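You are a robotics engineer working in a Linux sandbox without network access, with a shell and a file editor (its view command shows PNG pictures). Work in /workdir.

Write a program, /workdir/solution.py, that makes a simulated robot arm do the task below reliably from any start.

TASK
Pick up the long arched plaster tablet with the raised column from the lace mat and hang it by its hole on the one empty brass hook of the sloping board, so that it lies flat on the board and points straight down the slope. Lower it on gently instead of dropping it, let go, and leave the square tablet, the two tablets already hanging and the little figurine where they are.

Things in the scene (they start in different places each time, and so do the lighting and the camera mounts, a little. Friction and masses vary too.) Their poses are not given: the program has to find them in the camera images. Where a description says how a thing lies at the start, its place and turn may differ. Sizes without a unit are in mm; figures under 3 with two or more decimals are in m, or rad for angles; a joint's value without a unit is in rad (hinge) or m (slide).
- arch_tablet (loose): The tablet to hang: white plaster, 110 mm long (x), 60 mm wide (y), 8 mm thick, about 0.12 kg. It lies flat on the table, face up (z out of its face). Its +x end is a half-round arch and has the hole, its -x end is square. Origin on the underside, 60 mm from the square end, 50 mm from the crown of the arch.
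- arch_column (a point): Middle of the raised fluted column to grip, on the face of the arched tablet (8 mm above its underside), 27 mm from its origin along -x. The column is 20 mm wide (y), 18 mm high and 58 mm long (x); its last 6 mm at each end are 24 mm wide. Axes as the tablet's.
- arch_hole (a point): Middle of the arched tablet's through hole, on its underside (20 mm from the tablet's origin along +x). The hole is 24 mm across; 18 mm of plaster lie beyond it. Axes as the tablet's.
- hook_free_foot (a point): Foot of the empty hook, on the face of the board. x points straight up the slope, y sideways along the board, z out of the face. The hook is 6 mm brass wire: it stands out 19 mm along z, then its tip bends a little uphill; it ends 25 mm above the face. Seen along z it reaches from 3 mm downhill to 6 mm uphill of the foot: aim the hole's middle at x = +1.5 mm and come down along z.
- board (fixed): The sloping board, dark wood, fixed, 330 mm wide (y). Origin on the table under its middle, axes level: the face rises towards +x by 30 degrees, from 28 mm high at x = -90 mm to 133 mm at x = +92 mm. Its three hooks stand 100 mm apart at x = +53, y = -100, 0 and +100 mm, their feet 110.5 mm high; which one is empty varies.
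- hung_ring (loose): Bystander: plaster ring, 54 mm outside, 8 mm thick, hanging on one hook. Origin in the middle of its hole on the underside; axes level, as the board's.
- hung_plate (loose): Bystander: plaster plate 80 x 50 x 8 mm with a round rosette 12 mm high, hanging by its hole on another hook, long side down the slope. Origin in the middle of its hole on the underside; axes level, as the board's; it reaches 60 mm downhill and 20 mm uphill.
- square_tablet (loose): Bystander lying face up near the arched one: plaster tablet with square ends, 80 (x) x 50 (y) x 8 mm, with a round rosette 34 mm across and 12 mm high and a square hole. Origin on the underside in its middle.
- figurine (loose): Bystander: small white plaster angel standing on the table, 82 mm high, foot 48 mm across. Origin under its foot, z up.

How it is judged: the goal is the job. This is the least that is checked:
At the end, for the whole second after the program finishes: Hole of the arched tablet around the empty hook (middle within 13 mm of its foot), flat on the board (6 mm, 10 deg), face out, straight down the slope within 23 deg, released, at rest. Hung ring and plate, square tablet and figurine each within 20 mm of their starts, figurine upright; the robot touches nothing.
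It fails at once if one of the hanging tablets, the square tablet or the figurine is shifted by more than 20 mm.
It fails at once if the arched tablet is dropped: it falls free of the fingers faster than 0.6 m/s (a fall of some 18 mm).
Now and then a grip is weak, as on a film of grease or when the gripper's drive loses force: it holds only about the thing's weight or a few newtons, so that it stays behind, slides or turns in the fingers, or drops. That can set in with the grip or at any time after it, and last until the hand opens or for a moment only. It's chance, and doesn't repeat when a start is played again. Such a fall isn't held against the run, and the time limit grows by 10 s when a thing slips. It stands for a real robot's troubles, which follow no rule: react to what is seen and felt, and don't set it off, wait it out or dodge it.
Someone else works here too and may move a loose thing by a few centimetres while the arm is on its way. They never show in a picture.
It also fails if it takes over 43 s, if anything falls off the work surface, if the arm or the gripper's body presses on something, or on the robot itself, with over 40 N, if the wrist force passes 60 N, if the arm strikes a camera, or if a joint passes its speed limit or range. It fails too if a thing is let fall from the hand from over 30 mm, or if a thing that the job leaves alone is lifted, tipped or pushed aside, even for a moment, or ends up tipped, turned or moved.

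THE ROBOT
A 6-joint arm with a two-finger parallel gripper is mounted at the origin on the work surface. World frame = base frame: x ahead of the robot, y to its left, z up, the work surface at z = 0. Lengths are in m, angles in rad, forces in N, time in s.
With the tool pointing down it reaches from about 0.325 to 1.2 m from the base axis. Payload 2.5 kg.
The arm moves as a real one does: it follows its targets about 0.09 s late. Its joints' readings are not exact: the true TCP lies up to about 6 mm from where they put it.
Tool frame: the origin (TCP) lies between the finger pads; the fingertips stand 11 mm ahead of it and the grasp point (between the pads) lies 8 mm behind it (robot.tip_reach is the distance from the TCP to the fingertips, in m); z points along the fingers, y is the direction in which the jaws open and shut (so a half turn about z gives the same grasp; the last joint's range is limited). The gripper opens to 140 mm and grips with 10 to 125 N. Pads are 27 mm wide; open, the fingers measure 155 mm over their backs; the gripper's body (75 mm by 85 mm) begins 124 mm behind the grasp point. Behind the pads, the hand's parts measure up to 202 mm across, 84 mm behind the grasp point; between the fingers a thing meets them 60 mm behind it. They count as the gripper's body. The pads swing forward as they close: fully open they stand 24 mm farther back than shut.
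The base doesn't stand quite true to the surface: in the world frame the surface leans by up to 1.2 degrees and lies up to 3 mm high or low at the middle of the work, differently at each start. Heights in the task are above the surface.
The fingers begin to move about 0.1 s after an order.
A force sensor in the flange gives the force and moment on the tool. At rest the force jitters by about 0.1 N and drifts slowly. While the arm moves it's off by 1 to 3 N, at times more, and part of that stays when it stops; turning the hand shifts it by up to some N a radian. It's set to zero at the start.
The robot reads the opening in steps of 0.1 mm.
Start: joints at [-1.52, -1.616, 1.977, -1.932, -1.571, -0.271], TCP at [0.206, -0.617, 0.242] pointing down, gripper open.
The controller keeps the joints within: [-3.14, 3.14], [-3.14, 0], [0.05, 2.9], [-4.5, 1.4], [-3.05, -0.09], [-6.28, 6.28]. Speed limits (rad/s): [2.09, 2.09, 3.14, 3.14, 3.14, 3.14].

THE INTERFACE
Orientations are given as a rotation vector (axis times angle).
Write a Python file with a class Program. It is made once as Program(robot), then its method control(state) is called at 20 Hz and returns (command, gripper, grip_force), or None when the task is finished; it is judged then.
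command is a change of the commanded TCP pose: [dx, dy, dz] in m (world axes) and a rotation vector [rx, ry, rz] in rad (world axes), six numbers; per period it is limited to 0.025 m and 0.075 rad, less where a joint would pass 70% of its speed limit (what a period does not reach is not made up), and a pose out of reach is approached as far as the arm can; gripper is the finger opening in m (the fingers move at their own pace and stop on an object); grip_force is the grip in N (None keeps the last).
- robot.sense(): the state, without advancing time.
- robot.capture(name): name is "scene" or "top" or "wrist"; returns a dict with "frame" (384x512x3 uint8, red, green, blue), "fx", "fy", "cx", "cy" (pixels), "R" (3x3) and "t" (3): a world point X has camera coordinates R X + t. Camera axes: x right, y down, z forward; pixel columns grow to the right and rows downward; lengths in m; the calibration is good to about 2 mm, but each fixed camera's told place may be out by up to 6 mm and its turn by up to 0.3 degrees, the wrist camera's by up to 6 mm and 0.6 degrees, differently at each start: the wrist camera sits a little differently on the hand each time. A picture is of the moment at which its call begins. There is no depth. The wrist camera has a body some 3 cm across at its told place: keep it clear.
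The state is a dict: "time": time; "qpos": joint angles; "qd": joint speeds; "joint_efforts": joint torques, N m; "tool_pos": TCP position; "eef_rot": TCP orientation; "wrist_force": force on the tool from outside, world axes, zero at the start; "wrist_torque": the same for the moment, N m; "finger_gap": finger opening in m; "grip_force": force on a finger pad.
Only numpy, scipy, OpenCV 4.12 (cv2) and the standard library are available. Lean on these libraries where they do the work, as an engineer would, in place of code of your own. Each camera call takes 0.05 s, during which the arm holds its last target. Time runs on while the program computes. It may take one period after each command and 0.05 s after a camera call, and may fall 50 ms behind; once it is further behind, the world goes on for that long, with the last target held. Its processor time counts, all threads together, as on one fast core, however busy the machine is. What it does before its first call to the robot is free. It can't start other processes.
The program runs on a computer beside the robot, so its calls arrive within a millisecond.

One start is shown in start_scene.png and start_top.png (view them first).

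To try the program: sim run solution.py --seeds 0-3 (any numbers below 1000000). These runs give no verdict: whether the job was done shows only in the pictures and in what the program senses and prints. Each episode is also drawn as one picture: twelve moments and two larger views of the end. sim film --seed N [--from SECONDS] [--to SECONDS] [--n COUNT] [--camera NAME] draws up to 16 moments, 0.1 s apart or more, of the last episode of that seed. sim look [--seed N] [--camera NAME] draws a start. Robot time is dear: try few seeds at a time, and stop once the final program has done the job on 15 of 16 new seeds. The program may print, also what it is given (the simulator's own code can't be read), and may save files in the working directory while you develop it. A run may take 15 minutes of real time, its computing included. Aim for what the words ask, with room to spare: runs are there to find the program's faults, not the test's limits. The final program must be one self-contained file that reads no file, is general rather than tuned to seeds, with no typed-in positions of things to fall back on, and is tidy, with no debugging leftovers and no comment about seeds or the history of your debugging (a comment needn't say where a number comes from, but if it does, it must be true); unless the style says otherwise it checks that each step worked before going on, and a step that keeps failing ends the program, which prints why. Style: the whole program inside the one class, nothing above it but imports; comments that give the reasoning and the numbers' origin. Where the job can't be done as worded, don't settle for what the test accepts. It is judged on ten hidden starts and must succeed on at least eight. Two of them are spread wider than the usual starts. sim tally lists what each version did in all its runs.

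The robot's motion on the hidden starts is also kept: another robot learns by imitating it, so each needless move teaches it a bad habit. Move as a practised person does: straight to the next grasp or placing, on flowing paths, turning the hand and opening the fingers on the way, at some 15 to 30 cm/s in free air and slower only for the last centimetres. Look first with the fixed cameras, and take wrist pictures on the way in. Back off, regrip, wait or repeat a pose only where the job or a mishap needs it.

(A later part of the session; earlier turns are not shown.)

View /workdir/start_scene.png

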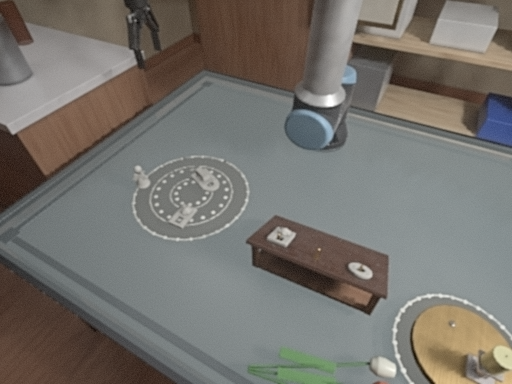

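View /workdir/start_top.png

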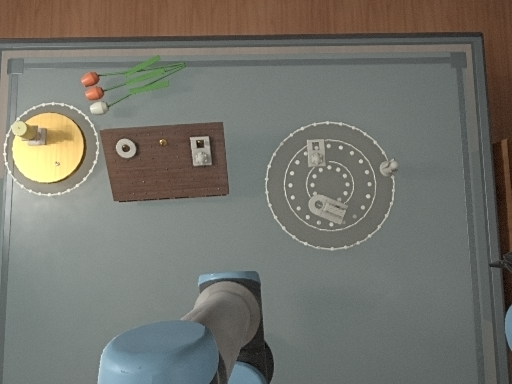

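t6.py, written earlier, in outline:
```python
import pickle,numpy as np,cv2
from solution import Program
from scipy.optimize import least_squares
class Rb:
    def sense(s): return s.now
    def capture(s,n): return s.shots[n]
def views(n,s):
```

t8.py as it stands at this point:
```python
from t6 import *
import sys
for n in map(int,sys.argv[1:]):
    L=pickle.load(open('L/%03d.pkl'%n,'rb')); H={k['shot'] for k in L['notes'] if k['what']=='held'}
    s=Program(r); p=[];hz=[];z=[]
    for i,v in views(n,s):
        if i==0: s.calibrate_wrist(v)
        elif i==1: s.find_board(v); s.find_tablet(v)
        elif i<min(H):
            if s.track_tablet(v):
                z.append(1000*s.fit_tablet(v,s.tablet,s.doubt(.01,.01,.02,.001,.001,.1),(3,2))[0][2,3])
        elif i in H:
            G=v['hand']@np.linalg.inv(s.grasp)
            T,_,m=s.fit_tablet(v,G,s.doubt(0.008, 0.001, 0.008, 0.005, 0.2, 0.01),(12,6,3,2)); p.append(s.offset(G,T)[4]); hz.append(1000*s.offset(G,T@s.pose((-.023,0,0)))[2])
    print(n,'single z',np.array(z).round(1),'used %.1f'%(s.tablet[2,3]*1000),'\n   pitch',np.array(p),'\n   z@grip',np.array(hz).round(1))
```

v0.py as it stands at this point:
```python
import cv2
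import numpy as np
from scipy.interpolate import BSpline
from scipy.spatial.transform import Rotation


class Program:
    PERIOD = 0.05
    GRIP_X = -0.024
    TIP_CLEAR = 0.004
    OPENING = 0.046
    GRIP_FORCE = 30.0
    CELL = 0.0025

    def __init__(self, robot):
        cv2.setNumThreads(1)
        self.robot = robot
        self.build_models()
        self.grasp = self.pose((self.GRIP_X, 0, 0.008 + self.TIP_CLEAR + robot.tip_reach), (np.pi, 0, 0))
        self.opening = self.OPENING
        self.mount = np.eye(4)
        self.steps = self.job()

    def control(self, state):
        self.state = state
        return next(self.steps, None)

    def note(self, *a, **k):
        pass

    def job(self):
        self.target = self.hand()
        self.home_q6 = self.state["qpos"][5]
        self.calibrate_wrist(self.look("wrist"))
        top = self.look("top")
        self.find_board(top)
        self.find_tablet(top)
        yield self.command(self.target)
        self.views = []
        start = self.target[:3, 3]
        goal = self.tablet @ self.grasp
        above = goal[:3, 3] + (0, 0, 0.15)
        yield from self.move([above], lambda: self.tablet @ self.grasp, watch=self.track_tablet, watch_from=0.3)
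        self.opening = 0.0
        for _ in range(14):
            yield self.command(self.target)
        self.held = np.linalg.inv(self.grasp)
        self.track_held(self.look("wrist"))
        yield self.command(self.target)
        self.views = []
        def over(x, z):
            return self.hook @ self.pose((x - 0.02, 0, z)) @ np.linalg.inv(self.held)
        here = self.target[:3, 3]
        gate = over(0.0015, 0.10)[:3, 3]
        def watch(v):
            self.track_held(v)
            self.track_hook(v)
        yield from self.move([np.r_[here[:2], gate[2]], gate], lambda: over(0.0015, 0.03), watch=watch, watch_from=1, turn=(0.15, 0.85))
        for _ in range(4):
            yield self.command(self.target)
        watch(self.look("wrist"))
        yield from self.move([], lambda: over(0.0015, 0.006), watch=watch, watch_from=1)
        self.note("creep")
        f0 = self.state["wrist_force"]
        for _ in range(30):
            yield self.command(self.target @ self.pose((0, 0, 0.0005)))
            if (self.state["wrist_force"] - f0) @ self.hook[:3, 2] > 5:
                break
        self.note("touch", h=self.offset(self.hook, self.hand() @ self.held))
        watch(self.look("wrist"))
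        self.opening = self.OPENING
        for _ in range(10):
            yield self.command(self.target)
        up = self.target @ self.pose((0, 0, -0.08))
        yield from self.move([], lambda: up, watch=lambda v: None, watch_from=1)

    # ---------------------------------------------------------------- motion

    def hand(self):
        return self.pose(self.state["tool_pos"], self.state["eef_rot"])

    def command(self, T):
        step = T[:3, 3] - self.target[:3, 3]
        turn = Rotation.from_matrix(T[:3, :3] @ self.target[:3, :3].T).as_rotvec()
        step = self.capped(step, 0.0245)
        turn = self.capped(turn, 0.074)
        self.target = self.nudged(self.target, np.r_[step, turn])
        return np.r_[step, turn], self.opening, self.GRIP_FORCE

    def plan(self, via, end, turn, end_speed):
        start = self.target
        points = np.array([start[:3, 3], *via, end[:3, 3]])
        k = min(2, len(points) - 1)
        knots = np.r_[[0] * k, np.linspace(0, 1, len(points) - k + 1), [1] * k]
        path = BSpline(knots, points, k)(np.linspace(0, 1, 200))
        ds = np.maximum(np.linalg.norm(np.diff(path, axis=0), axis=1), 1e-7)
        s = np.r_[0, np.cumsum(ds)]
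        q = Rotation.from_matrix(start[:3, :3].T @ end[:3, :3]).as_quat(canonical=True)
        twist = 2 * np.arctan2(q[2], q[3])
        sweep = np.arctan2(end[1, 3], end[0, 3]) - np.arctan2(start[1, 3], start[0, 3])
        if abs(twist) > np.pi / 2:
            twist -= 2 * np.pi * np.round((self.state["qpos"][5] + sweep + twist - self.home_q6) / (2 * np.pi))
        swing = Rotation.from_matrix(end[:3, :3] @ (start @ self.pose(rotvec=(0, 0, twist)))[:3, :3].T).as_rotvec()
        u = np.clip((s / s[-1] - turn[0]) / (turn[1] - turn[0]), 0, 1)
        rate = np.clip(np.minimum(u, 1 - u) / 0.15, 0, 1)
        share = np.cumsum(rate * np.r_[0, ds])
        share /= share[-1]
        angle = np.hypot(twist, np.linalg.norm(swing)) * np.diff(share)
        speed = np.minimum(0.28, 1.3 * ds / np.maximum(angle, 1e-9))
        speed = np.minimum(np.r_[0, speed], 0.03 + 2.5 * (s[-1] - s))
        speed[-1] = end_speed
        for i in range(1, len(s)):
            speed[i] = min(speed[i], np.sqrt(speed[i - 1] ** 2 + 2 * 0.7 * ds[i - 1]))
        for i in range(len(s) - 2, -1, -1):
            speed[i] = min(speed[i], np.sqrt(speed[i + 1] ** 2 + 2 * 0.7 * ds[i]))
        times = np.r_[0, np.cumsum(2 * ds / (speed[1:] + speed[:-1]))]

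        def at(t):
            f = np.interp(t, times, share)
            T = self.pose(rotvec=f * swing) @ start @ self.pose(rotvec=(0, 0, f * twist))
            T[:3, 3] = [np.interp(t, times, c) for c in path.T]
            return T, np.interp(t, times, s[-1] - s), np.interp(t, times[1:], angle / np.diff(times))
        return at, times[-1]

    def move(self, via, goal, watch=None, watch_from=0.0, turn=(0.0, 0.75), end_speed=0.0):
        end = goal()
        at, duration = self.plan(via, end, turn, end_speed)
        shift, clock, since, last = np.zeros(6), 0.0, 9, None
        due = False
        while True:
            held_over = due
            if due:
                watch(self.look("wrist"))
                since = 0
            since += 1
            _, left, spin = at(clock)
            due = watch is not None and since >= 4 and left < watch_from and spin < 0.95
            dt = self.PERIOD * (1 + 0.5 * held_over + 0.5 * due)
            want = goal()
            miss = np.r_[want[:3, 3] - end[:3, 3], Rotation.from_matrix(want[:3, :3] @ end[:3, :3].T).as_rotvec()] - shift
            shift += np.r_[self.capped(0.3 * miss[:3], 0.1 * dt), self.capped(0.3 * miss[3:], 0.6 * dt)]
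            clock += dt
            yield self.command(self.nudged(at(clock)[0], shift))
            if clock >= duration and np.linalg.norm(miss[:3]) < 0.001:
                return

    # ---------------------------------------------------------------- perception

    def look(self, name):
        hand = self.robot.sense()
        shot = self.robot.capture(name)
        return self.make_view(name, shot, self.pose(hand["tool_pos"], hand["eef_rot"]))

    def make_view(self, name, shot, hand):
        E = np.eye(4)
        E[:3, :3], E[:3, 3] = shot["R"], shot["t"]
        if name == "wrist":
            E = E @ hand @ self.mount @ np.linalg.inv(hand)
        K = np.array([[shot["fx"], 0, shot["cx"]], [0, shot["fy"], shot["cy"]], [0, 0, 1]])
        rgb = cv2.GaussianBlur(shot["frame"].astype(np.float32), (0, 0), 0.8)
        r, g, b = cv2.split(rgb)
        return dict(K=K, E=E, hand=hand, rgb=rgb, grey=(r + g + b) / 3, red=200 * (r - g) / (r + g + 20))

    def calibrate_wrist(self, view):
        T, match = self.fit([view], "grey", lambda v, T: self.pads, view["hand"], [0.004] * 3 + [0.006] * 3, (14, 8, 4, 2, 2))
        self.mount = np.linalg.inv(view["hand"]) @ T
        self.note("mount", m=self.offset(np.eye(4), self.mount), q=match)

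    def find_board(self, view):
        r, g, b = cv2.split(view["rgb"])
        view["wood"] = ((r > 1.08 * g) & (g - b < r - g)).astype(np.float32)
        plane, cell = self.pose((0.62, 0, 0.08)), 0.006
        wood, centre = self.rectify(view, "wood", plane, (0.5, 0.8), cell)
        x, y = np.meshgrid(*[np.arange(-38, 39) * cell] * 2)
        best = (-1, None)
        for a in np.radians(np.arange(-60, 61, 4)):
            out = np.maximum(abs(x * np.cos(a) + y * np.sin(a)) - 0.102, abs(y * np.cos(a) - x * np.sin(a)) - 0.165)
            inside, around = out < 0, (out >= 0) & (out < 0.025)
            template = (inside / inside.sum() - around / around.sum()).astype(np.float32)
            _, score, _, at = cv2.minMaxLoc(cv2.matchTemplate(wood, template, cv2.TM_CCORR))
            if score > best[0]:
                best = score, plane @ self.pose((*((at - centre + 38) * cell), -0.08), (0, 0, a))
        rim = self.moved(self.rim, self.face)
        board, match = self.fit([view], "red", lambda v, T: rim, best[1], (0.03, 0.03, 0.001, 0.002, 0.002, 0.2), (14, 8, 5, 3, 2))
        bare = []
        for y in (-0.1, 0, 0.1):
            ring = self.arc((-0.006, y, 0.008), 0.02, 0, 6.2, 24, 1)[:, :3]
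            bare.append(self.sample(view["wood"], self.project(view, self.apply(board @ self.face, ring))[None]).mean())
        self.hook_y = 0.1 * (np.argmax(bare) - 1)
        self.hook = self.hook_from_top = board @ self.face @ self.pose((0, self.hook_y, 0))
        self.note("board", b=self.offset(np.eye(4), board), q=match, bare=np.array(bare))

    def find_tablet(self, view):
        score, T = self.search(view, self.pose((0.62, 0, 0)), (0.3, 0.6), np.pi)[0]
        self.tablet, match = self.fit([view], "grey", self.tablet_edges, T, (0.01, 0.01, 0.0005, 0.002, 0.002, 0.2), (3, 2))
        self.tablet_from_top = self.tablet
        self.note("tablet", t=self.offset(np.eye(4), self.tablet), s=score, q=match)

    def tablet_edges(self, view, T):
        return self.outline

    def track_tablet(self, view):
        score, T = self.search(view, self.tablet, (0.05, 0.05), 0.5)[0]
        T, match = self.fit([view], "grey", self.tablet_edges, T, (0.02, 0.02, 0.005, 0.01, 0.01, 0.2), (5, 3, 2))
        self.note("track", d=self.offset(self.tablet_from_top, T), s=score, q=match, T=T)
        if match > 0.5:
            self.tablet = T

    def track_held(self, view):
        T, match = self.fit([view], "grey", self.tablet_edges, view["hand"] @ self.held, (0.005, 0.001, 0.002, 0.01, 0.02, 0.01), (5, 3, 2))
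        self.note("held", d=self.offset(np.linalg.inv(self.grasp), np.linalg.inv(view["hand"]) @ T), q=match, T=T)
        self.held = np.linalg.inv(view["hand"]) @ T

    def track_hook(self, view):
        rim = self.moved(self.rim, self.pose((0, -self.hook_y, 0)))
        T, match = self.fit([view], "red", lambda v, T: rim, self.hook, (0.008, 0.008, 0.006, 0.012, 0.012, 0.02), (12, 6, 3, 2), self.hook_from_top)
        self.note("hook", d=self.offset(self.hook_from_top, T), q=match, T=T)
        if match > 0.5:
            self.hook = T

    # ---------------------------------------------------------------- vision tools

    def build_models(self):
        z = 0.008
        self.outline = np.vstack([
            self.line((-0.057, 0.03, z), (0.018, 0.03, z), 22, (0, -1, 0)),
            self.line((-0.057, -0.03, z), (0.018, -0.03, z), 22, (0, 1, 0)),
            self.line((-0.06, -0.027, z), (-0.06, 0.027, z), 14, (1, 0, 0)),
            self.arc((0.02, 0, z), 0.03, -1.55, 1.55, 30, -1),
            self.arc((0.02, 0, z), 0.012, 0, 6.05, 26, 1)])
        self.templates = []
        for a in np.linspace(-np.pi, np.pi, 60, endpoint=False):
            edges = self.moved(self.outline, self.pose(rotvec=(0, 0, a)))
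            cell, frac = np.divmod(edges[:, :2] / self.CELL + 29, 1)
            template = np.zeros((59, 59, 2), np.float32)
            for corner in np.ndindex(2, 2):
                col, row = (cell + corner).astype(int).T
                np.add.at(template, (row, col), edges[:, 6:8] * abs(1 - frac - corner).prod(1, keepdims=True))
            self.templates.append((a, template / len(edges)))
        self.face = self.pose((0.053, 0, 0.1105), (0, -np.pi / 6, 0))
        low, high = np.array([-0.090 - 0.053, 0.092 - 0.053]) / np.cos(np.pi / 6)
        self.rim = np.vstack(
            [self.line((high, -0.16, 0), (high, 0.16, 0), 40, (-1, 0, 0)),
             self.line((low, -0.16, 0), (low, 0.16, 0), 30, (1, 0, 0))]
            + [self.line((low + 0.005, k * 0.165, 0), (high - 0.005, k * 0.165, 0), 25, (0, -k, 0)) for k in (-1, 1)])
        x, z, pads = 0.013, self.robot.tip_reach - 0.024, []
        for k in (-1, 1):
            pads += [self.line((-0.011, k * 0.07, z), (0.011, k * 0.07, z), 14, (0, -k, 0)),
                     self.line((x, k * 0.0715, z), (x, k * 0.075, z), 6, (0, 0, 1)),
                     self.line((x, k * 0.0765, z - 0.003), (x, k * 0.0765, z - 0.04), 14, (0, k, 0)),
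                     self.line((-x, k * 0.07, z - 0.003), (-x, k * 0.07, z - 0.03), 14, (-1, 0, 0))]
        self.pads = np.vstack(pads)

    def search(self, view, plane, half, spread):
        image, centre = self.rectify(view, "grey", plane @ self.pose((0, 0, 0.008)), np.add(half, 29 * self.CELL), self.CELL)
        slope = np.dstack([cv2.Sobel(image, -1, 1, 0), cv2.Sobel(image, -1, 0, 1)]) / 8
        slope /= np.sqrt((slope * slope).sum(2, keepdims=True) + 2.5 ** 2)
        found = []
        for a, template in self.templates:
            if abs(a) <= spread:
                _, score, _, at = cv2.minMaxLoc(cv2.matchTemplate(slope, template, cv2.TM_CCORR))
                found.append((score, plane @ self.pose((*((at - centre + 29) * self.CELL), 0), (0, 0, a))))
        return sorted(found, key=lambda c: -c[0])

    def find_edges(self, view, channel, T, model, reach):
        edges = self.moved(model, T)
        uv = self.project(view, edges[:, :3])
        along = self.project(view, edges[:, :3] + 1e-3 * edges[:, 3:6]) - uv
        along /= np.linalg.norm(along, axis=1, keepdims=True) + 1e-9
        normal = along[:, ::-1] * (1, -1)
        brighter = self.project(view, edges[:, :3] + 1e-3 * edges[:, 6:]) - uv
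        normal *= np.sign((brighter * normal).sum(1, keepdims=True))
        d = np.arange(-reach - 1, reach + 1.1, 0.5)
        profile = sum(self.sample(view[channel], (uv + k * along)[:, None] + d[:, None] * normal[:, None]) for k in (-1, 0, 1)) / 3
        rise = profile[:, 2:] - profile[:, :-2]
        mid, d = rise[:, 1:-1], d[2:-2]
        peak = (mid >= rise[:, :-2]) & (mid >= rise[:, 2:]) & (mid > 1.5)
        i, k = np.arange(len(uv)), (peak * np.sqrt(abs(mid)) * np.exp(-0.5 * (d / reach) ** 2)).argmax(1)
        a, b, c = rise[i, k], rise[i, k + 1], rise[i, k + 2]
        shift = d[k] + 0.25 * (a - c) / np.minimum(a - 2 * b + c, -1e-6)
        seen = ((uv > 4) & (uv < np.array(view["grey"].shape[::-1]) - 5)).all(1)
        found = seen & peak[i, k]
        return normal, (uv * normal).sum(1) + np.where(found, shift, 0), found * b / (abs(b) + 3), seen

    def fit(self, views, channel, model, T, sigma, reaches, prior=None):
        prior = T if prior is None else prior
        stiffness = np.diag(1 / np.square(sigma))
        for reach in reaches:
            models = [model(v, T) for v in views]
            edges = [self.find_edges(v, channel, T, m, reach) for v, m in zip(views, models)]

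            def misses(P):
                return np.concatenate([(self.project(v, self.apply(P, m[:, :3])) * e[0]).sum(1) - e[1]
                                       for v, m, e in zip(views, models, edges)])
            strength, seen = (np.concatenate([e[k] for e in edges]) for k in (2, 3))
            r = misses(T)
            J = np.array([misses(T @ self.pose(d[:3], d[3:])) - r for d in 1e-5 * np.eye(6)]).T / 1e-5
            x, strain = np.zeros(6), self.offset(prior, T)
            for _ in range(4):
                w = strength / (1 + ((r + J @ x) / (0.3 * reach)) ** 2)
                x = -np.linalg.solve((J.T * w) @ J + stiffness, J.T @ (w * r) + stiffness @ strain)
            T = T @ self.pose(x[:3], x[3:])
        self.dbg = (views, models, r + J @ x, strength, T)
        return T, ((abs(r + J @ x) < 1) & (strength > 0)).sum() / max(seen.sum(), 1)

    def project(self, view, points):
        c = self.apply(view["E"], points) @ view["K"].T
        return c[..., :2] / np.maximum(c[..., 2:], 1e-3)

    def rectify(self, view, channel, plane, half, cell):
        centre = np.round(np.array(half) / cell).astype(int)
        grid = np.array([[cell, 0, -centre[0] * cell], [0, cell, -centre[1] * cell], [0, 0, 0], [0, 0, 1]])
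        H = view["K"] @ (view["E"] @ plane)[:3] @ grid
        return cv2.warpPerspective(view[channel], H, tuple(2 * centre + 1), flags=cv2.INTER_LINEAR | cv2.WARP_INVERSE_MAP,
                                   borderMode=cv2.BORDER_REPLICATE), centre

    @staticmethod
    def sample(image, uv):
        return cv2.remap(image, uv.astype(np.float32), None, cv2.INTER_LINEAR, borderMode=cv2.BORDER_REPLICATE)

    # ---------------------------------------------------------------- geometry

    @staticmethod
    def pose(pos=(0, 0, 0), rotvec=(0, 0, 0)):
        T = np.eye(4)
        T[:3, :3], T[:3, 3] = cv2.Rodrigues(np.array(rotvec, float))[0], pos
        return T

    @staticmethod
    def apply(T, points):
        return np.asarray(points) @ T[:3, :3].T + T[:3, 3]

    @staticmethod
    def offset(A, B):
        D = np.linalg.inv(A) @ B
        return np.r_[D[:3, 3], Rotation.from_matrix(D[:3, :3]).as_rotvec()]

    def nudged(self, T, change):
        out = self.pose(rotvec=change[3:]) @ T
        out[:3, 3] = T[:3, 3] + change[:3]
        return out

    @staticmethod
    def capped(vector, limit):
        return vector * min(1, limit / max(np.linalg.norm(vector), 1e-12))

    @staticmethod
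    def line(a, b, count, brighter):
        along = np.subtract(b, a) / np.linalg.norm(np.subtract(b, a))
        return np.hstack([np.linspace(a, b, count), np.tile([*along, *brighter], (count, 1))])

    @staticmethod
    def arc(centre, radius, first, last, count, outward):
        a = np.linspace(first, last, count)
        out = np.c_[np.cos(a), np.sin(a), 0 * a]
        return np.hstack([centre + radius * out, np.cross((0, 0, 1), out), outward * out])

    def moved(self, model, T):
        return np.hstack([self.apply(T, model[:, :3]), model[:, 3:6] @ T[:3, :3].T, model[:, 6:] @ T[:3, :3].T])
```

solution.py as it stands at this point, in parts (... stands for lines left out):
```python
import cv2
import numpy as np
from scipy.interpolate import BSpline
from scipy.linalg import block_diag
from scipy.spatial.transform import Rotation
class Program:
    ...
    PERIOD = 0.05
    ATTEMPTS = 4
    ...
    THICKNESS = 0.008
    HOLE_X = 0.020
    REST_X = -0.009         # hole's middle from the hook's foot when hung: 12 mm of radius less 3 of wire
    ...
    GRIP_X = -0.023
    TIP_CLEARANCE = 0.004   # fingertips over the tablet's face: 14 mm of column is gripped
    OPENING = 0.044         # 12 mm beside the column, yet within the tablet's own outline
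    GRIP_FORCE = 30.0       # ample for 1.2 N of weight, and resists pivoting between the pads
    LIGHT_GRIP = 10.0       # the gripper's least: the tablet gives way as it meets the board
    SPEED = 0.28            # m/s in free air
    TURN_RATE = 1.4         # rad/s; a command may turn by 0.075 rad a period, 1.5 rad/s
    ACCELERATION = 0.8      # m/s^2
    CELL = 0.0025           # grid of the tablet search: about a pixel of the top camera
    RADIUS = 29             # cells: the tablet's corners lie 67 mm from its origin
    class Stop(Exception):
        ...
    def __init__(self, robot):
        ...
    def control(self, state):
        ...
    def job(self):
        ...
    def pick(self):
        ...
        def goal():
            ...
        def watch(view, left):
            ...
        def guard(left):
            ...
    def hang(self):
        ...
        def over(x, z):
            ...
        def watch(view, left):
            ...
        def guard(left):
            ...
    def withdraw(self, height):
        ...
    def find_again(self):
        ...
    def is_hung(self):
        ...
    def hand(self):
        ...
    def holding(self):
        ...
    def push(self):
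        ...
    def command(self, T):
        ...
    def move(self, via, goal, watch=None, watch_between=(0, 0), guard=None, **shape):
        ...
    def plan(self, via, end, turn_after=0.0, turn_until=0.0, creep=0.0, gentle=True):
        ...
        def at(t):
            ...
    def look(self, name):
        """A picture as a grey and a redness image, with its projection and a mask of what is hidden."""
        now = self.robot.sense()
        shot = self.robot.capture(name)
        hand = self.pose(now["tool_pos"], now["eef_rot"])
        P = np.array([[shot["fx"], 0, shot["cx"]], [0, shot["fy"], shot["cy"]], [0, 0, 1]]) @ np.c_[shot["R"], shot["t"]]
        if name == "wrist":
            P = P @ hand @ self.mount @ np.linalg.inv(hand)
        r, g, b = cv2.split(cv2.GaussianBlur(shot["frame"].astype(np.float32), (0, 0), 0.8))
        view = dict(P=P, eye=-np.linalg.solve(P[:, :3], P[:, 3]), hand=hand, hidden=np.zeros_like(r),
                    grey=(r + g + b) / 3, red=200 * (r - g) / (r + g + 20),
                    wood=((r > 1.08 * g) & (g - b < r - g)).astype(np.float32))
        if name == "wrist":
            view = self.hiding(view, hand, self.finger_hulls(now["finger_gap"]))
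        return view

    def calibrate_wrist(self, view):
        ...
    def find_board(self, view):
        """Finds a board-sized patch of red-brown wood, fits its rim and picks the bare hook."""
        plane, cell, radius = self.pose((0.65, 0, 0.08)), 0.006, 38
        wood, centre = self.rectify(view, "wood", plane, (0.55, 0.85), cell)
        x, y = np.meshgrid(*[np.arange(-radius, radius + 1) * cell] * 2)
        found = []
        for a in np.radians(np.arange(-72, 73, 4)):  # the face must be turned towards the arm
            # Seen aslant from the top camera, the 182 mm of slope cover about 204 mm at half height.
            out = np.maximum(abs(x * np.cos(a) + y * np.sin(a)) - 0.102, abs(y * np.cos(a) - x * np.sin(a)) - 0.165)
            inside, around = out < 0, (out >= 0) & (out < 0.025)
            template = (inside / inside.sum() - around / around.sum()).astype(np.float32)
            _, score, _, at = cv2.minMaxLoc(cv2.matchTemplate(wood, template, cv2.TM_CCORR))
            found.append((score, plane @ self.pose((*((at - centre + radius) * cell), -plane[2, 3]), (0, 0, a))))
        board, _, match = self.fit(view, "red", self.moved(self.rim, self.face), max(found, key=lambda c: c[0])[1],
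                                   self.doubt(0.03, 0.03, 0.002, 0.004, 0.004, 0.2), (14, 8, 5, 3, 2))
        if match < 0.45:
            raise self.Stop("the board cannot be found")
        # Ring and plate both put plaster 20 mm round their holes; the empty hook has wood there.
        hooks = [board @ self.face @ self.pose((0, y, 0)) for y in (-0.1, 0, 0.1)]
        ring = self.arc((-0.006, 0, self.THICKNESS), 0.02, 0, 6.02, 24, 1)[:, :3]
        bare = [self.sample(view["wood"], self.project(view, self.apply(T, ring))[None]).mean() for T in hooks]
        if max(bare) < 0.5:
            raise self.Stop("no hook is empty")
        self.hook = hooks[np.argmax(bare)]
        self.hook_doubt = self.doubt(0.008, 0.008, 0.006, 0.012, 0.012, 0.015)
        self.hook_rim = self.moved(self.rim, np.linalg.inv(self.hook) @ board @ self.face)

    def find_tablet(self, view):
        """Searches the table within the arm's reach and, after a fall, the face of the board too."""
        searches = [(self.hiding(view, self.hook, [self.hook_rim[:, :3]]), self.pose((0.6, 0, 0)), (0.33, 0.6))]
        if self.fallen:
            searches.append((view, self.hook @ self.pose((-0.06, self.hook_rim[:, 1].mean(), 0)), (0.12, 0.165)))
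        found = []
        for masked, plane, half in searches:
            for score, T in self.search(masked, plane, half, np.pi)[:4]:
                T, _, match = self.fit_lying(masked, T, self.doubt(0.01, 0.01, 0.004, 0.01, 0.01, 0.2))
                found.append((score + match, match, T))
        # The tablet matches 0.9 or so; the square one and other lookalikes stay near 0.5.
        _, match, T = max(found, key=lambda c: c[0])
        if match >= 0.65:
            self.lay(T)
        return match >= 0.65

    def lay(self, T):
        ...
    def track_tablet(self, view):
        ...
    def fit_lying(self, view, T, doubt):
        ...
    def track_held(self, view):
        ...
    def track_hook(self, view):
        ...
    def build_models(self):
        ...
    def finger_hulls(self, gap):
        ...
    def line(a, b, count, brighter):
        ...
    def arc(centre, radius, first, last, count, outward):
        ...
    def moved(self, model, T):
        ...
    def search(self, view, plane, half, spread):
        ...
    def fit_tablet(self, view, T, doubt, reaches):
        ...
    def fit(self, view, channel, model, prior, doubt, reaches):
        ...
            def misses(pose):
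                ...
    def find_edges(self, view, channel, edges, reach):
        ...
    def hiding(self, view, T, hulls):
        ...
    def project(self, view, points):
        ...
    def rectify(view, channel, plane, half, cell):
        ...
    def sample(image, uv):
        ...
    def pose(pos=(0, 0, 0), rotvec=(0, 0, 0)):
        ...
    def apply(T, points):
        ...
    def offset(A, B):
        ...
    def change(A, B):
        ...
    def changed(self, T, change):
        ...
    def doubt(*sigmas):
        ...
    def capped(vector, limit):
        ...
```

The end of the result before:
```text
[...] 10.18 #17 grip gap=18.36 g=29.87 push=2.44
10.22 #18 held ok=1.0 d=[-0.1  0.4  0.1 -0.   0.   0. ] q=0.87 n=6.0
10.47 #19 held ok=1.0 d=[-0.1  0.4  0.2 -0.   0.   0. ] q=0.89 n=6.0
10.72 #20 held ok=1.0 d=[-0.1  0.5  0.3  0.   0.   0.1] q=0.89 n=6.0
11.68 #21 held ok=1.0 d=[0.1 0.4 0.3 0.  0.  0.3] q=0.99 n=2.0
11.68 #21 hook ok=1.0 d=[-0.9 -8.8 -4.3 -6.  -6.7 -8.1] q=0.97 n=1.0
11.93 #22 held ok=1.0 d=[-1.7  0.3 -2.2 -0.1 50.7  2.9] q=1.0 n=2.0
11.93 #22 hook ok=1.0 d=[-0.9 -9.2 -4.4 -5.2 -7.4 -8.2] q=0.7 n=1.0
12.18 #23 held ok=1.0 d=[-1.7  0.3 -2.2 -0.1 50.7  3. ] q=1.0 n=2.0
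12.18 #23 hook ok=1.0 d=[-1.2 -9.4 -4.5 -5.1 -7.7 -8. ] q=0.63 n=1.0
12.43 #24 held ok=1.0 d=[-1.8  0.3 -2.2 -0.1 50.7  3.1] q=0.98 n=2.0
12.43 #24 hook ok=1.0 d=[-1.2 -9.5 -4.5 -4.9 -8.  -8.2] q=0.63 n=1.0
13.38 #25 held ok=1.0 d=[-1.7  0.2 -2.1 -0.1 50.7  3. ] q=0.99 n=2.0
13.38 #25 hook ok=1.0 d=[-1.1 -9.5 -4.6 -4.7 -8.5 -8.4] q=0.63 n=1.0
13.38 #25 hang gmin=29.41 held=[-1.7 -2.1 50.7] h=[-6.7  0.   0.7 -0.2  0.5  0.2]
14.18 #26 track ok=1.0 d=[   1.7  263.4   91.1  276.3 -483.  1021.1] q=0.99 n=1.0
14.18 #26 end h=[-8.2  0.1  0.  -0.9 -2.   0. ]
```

```bash
cd /workdir; mkdir -p looks; for s in $(seq 100 159); do f=$(sim look --seed $s --camera top | sed 's/picture: //'); mv $f looks/$s.png; done; cat > t9.py <<'E'
from t6 import *
import glob
D=[pickle.load(open(f,'rb')) for f in sorted(glob.glob('d/s*.pkl'))]
from scipy.spatial.transform import Rotation as Ro
R=Ro.from_matrix([d['top']['R'] for d in D]).mean().as_matrix(); c=np.mean([-d['top']['R'].T@d['top']['t'] for d in D],0)
r.now=D[0]['st']; rows=[]; ims=[]
for f in sorted(glob.glob('looks/*.png')):
    im=cv2.imread(f); r.shots={'top':dict(D[0]['top'],frame=im[:,:,::-1].copy(),R=R,t=-R@c)}
    s=Program(r); v=s.look('top'); ms=[]; fit=s.fit
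    s.fit=lambda *a:(lambda o:(ms.append(o[2]),o)[1])(fit(*a))
    try: s.find_board(v)
    except Exception as e: print(f,e,ms); continue
    ok=s.find_tablet(v)
    if not ok: print(f,'no tablet',ms); continue
    g=s.apply(np.linalg.inv(s.hook@s.pose((0,s.hook_rim[:,1].mean(),0))@np.linalg.inv(s.face)),s.apply(s.tablet,(-.023,0,0)))
    rows.append([int(f[6:9]),ms[0],max(ms[1:]),g[0]*1000,(-g[1]-.165)*1000,s.tablet[0,3]*1000,s.tablet[1,3]*1000,s.hook[0,3]*1000,s.hook[1,3]*1000])
    for p in s.project(v,s.apply(s.tablet,s.outline[::4,:3])).tolist()+s.project(v,s.hook[None,:3,3]).tolist(): cv2.circle(im,(round(p[0]),round(p[1])),1,(0,0,255),-1)
    cv2.putText(im,f[6:9],(90,85),0,.5,(0,255,255)); ims.append(im[60:260,85:425])
rows=np.array(rows); print(len(rows),rows.min(0),rows.max(0),sep='\n'); print(rows[np.argsort(rows[:,2])[:5]]); print(rows[np.argsort(rows[:,4])[:10]])
while len(ims)%6: ims.append(0*ims[0])
cv2.imwrite('m.png',np.vstack([np.hstack(ims[i:i+6]) for i in range(0,len(ims),6)]))
# lookalike matches in wrist views
worst=[];true=[]
for n in range(11,22):
    L=pickle.load(open('L/%03d.pkl'%n,'rb')); H=min(k['shot'] for k in L['notes'] if k['what']=='held'); s=Program(r)
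    for i,v in views(n,s):
        if i==0: s.calibrate_wrist(v)
        elif i==1: s.find_board(v); s.find_tablet(v)
        elif i<H and s.track_tablet(v):
            true.append(s.fit_lying(v,s.tablet,s.doubt(.01,.01,.004,.01,.01,.2))[2])
            w=s.hiding(v,s.tablet,[s.outline[:,:3]])
            worst.append(max(s.fit_lying(w,T,s.doubt(.01,.01,.004,.01,.01,.2))[2] for _,T in s.search(w,s.tablet,(.2,.2),4)[:4]))
print(np.sort(worst)[-8:],np.sort(true)[:8])
E
python3 t9.py
```

View /workdir/m.png

```text
60
[ 100.      0.59    0.84 -260.27   60.43  344.34 -386.19  493.43 -107.84]
[159.     1.     1.   231.12 416.13 634.02 -80.82 708.32 316.32]
[[ 141.      1.      0.84 -114.06  341.8   344.34 -350.83  575.82   49.29]
 [ 142.      1.      0.84  -68.67   74.29  453.01 -179.9   520.56  101.52]
 [ 126.      1.      0.85 -177.16  332.92  422.81 -315.6   501.7   316.32]
 [ 102.      0.85    0.88    6.58  232.22  477.73 -269.96  556.71  246.46]
 [ 129.      1.      0.88 -103.43  176.08  535.03 -334.76  603.85   18.56]]
[[ 151.      1.      0.89  106.19   60.43  586.19 -172.45  535.06  165.06]
 [ 150.      0.99    0.89  -16.43   68.65  586.48 -192.18  673.76  -42.69]
 [ 124.      0.99    0.91 -120.05   70.14  518.59 -218.29  677.77  -40.89]
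 [ 142.      1.      0.84  -68.67   74.29  453.01 -179.9   520.56  101.52]
 [ 137.      0.97    0.96   44.37   81.29  584.71 -201.82  602.51  -43.44]
 [ 114.      0.99    1.   -173.29   90.2   422.75 -230.27  599.09  139.64]
 [ 101.      0.99    0.93  -10.7    99.22  514.25 -296.42  566.68 -107.84]
 [ 106.      0.77    0.95 -116.98   99.6   464.51 -176.98  626.61  214.55]
 [ 148.      1.      0.9   -29.15  104.68  503.35 -247.03  556.03  -89.39]
 [ 108.      0.99    0.96 -119.87  106.62  466.22 -252.15  642.     18.22]]
[0.42 0.42 0.43 0.43 0.44 0.45 0.46 0.55] [0.78 0.85 0.89 0.92 0.92 0.94 0.95 0.95]
```

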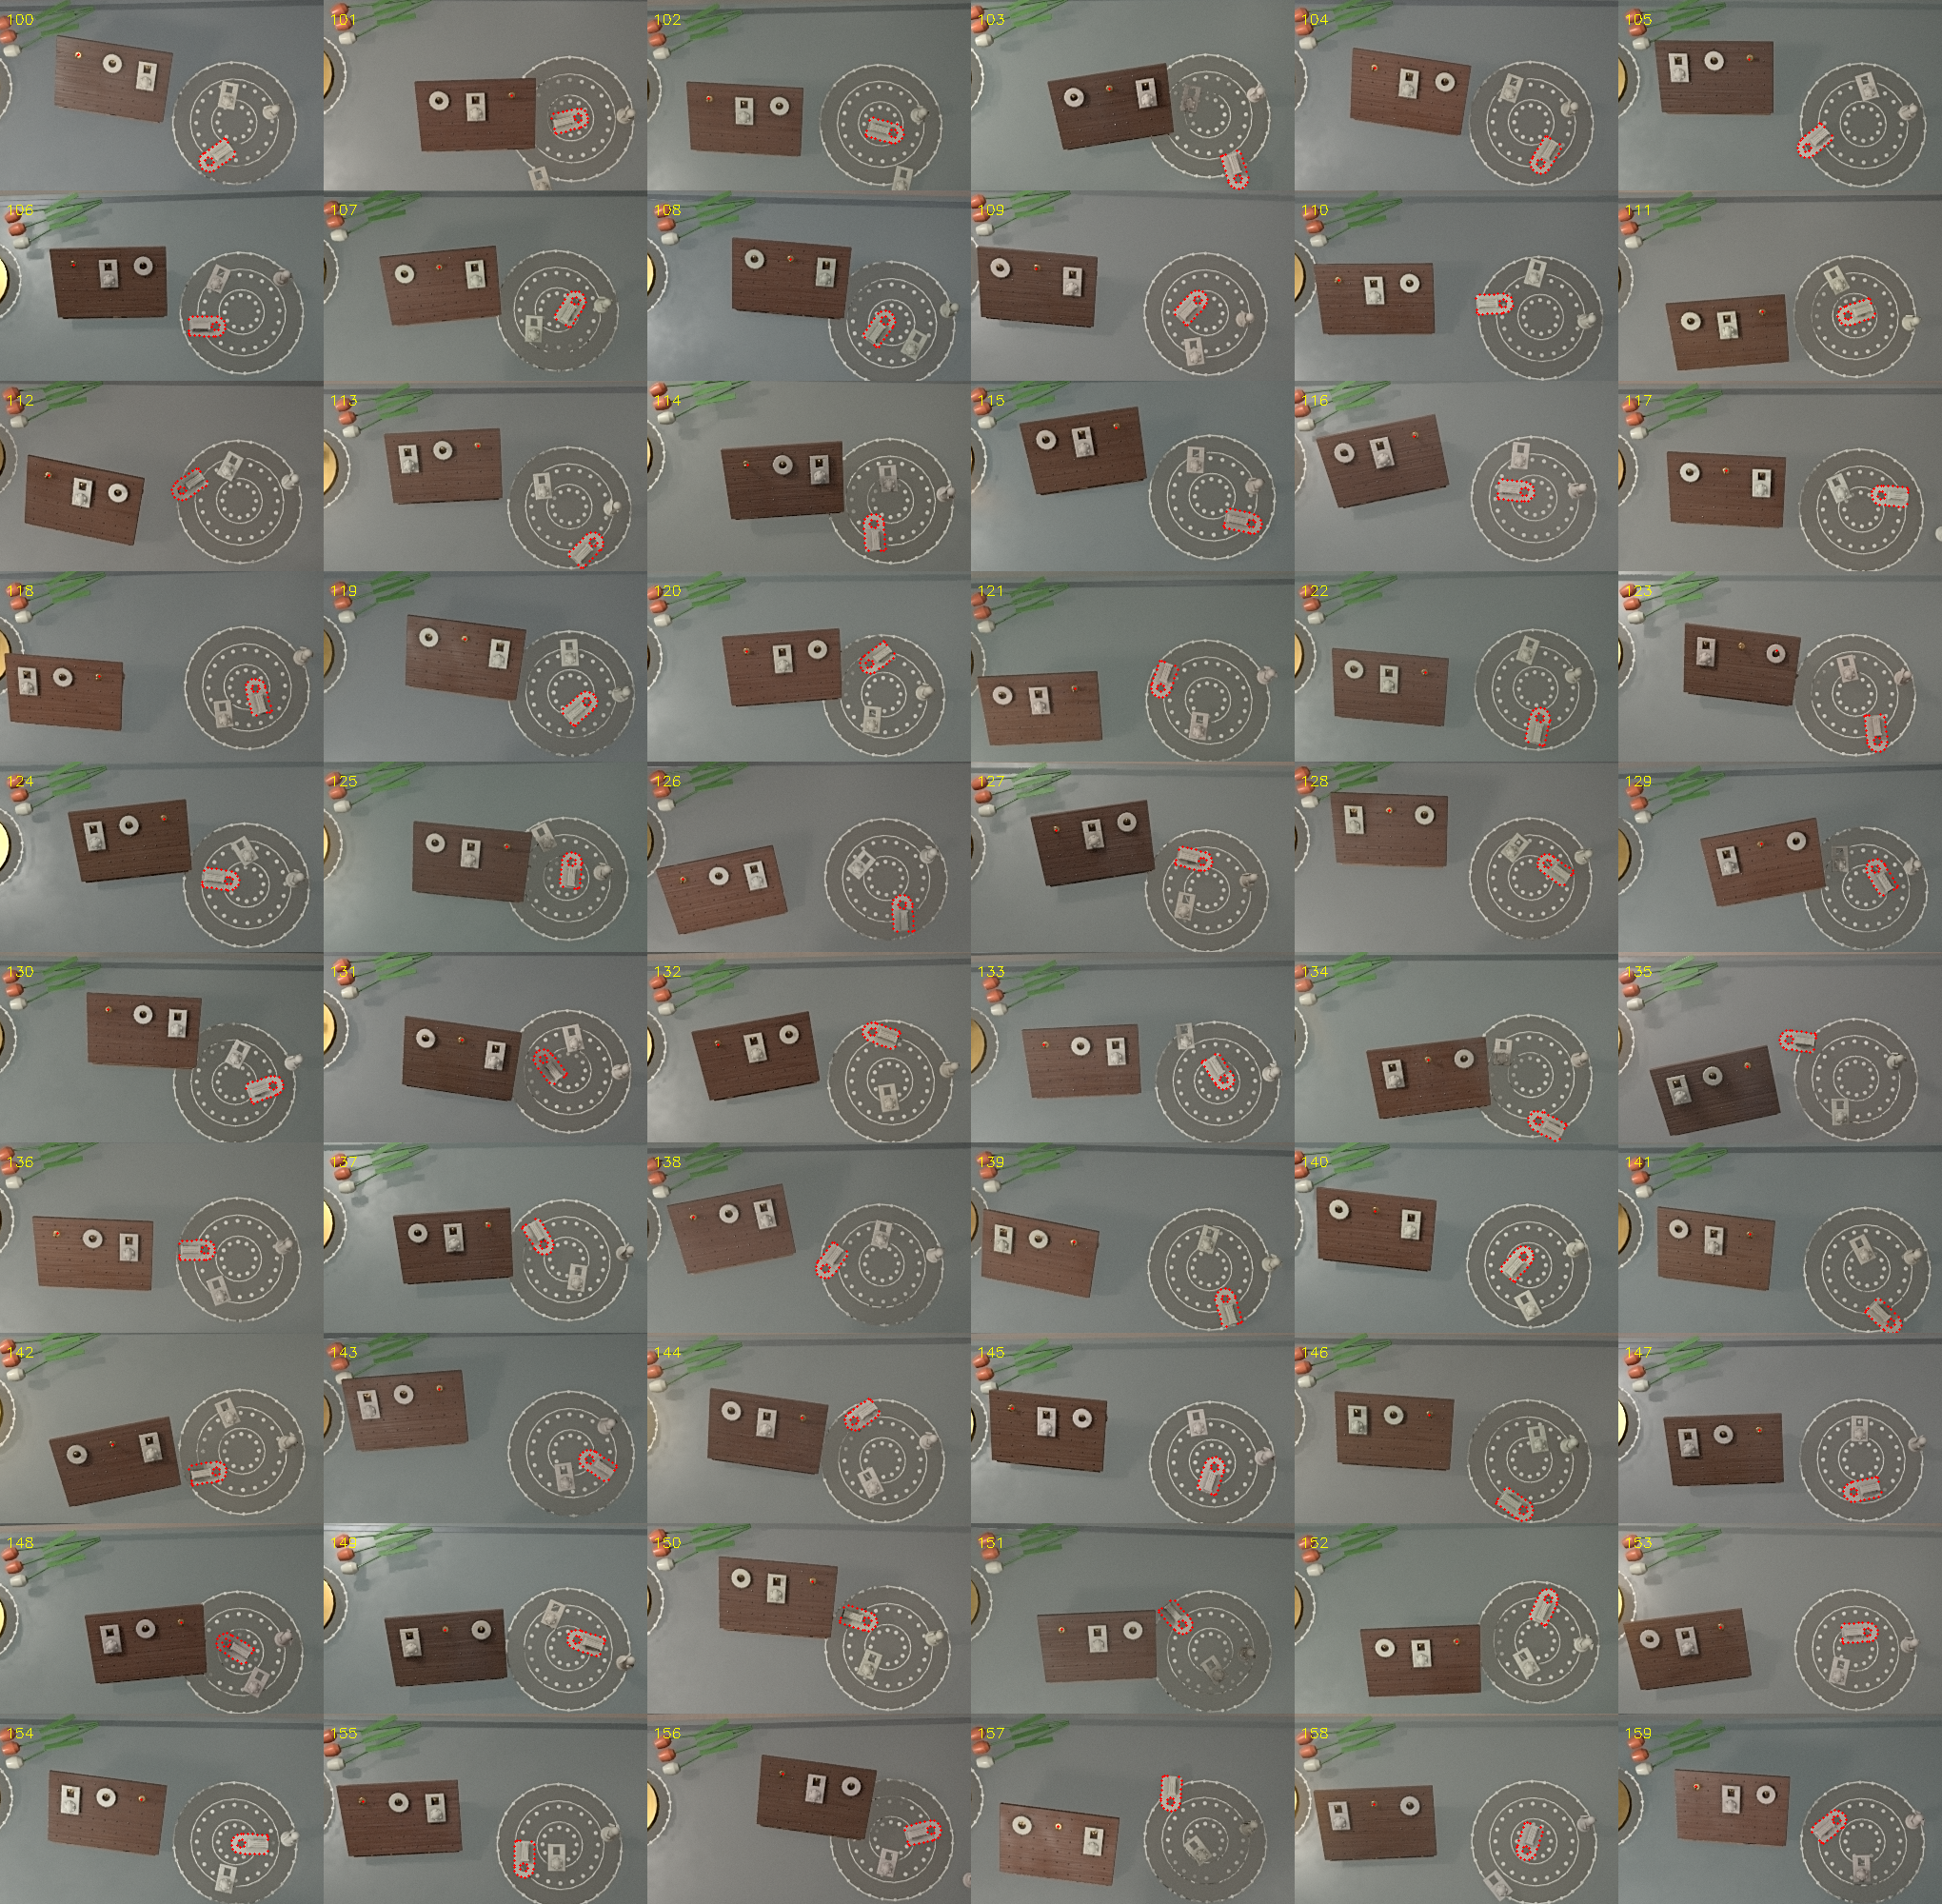

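```bash
cd /workdir; python3 - <<'E'
s=open('solution.py').read()
def rep(a,b):
    global s
    assert s.count(a)==1,a
    s=s.replace(a,b)
rep("""grey=(r + g + b) / 3, red=200 * (r - g) / (r + g + 20),
                    wood=((r > 1.08 * g) & (g - b < r - g)).astype(np.float32))""","""grey=(r + g + b) / 3, red=200 * (r - g) / (r + g + 20))""")
rep("""        wood, centre = self.rectify(view, "wood", plane, (0.55, 0.85), cell)
""","""        red, centre = self.rectify(view, "red", plane, (0.55, 0.85), cell)
        # Redness is taken against the table, which fills most of the picture, as the light's colour varies.
        wood = np.clip((red - np.median(view["red"]) - 6) / 10, 0, 1)
""")
rep("""        # Ring and plate both put plaster 20 mm round their holes; the empty hook has wood there.
""","""        # Ring and plate both put white plaster 20 mm round their holes; the empty hook has dark wood there.
""")
rep("""        bare = [self.sample(view["wood"], self.project(view, self.apply(T, ring))[None]).mean() for T in hooks]
        if max(bare) < 0.5:
            raise self.Stop("no hook is empty")
        self.hook = hooks[np.argmax(bare)]
""","""        light = [np.median(self.sample(view["grey"], self.project(view, self.apply(T, ring))[None])) for T in hooks]
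        if min(light) > 0.9 * np.median(light):
            raise self.Stop("no hook stands out as empty")
        self.hook = hooks[np.argmin(light)]
""")
rep("""        # The tablet matches 0.9 or so; the square one and other lookalikes stay near 0.5.
""","""        # The tablet matches 0.8 or more, even in shadow; lookalikes reach about 0.6.
""")
rep("""        if match >= 0.65:
            self.lay(T)
        return match >= 0.65""","""        if match < 0.72:
            return False
        self.lay(T)
        return True""")
open('solution.py','w').write(s)
s=open('t9.py').read()
s=s[:s.index('# lookalike')]
rep("    rows.append([","""    B=s.hook@s.pose((0,s.hook_rim[:,1].mean(),0)); ring=s.arc((-0.006,0,.008),0.02,0,6.02,24,1)[:,:3]
    li=sorted(np.median(s.sample(v['grey'],s.project(v,s.apply(B@s.pose((0,y,0)),ring))[None])) for y in(-.1,0,.1))
    wd=np.median(s.rectify(v,'red',B@s.pose((-.11,0,0)),(.04,.15),.005)[0])-np.median(v['red']); mt=np.median(s.rectify(v,'red',s.tablet,(.08,.08),.005)[0])-np.median(v['red'])
    rows.append([""")
rep("s.hook[1,3]*1000])","s.hook[1,3]*1000,li[0]/li[1],wd,mt])")
s+="print(np.sort(rows[:,-3])[-6:],np.sort(rows[:,-2])[:6],np.sort(rows[:,-1])[-6:],rows[np.argsort(rows[:,1])[:4],:2])\n"
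open('t9.py','w').write(s)
E
python3 t9.py
```

View /workdir/m.png

```text
60
[ 100.      0.59    0.84 -260.27   60.42  344.34 -386.19  493.43 -107.85    0.37   20.31    0.67]
[159.     1.     1.   231.12 416.13 634.02 -80.82 708.32 316.32   0.62  34.57   5.38]
[[ 141.      1.      0.84 -114.06  341.8   344.34 -350.83  575.82   49.29    0.48   29.27    5.  ]
 [ 142.      1.      0.84  -68.67   74.29  453.01 -179.9   520.56  101.52    0.43   30.32    4.06]
 [ 126.      1.      0.85 -177.16  332.92  422.81 -315.6   501.7   316.32    0.52   28.79    2.95]
 [ 102.      0.85    0.88    6.58  232.22  477.73 -269.96  556.71  246.46    0.46   28.09    4.  ]
 [ 129.      1.      0.88 -103.43  176.08  535.03 -334.76  603.85   18.56    0.49   33.01    4.05]]
[[ 151.      1.      0.89  106.19   60.42  586.19 -172.45  535.05  165.05    0.52   21.27    3.57]
 [ 150.      0.99    0.89  -16.43   68.65  586.48 -192.18  673.76  -42.69    0.47   24.52    2.68]
 [ 124.      0.99    0.91 -120.05   70.14  518.59 -218.29  677.77  -40.89    0.39   30.7     4.06]
 [ 142.      1.      0.84  -68.67   74.29  453.01 -179.9   520.56  101.52    0.43   30.32    4.06]
 [ 137.      0.97    0.96   44.37   81.29  584.71 -201.82  602.51  -43.44    0.41   31.11    4.67]
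 [ 114.      0.99    1.   -173.29   90.2   422.75 -230.27  599.09  139.64    0.48   29.7     3.18]
 [ 101.      0.99    0.93  -10.7    99.21  514.25 -296.42  566.68 -107.85    0.41   30.21    3.41]
 [ 106.      0.77    0.95 -116.98   99.6   464.51 -176.98  626.61  214.55    0.42   34.      4.14]
 [ 148.      1.      0.9   -29.15  104.68  503.35 -247.03  556.03  -89.39    0.4    34.57    4.71]
 [ 108.      0.99    0.96 -119.87  106.62  466.22 -252.15  642.     18.22    0.46   33.95    3.99]]
[0.53 0.54 0.55 0.57 0.58 0.62] [20.31 21.19 21.27 22.48 24.52 24.8 ] [4.86 4.91 4.99 5.   5.14 5.38] [[113.     0.59]
 [130.     0.68]
 [106.     0.77]
 [133.     0.79]]
```

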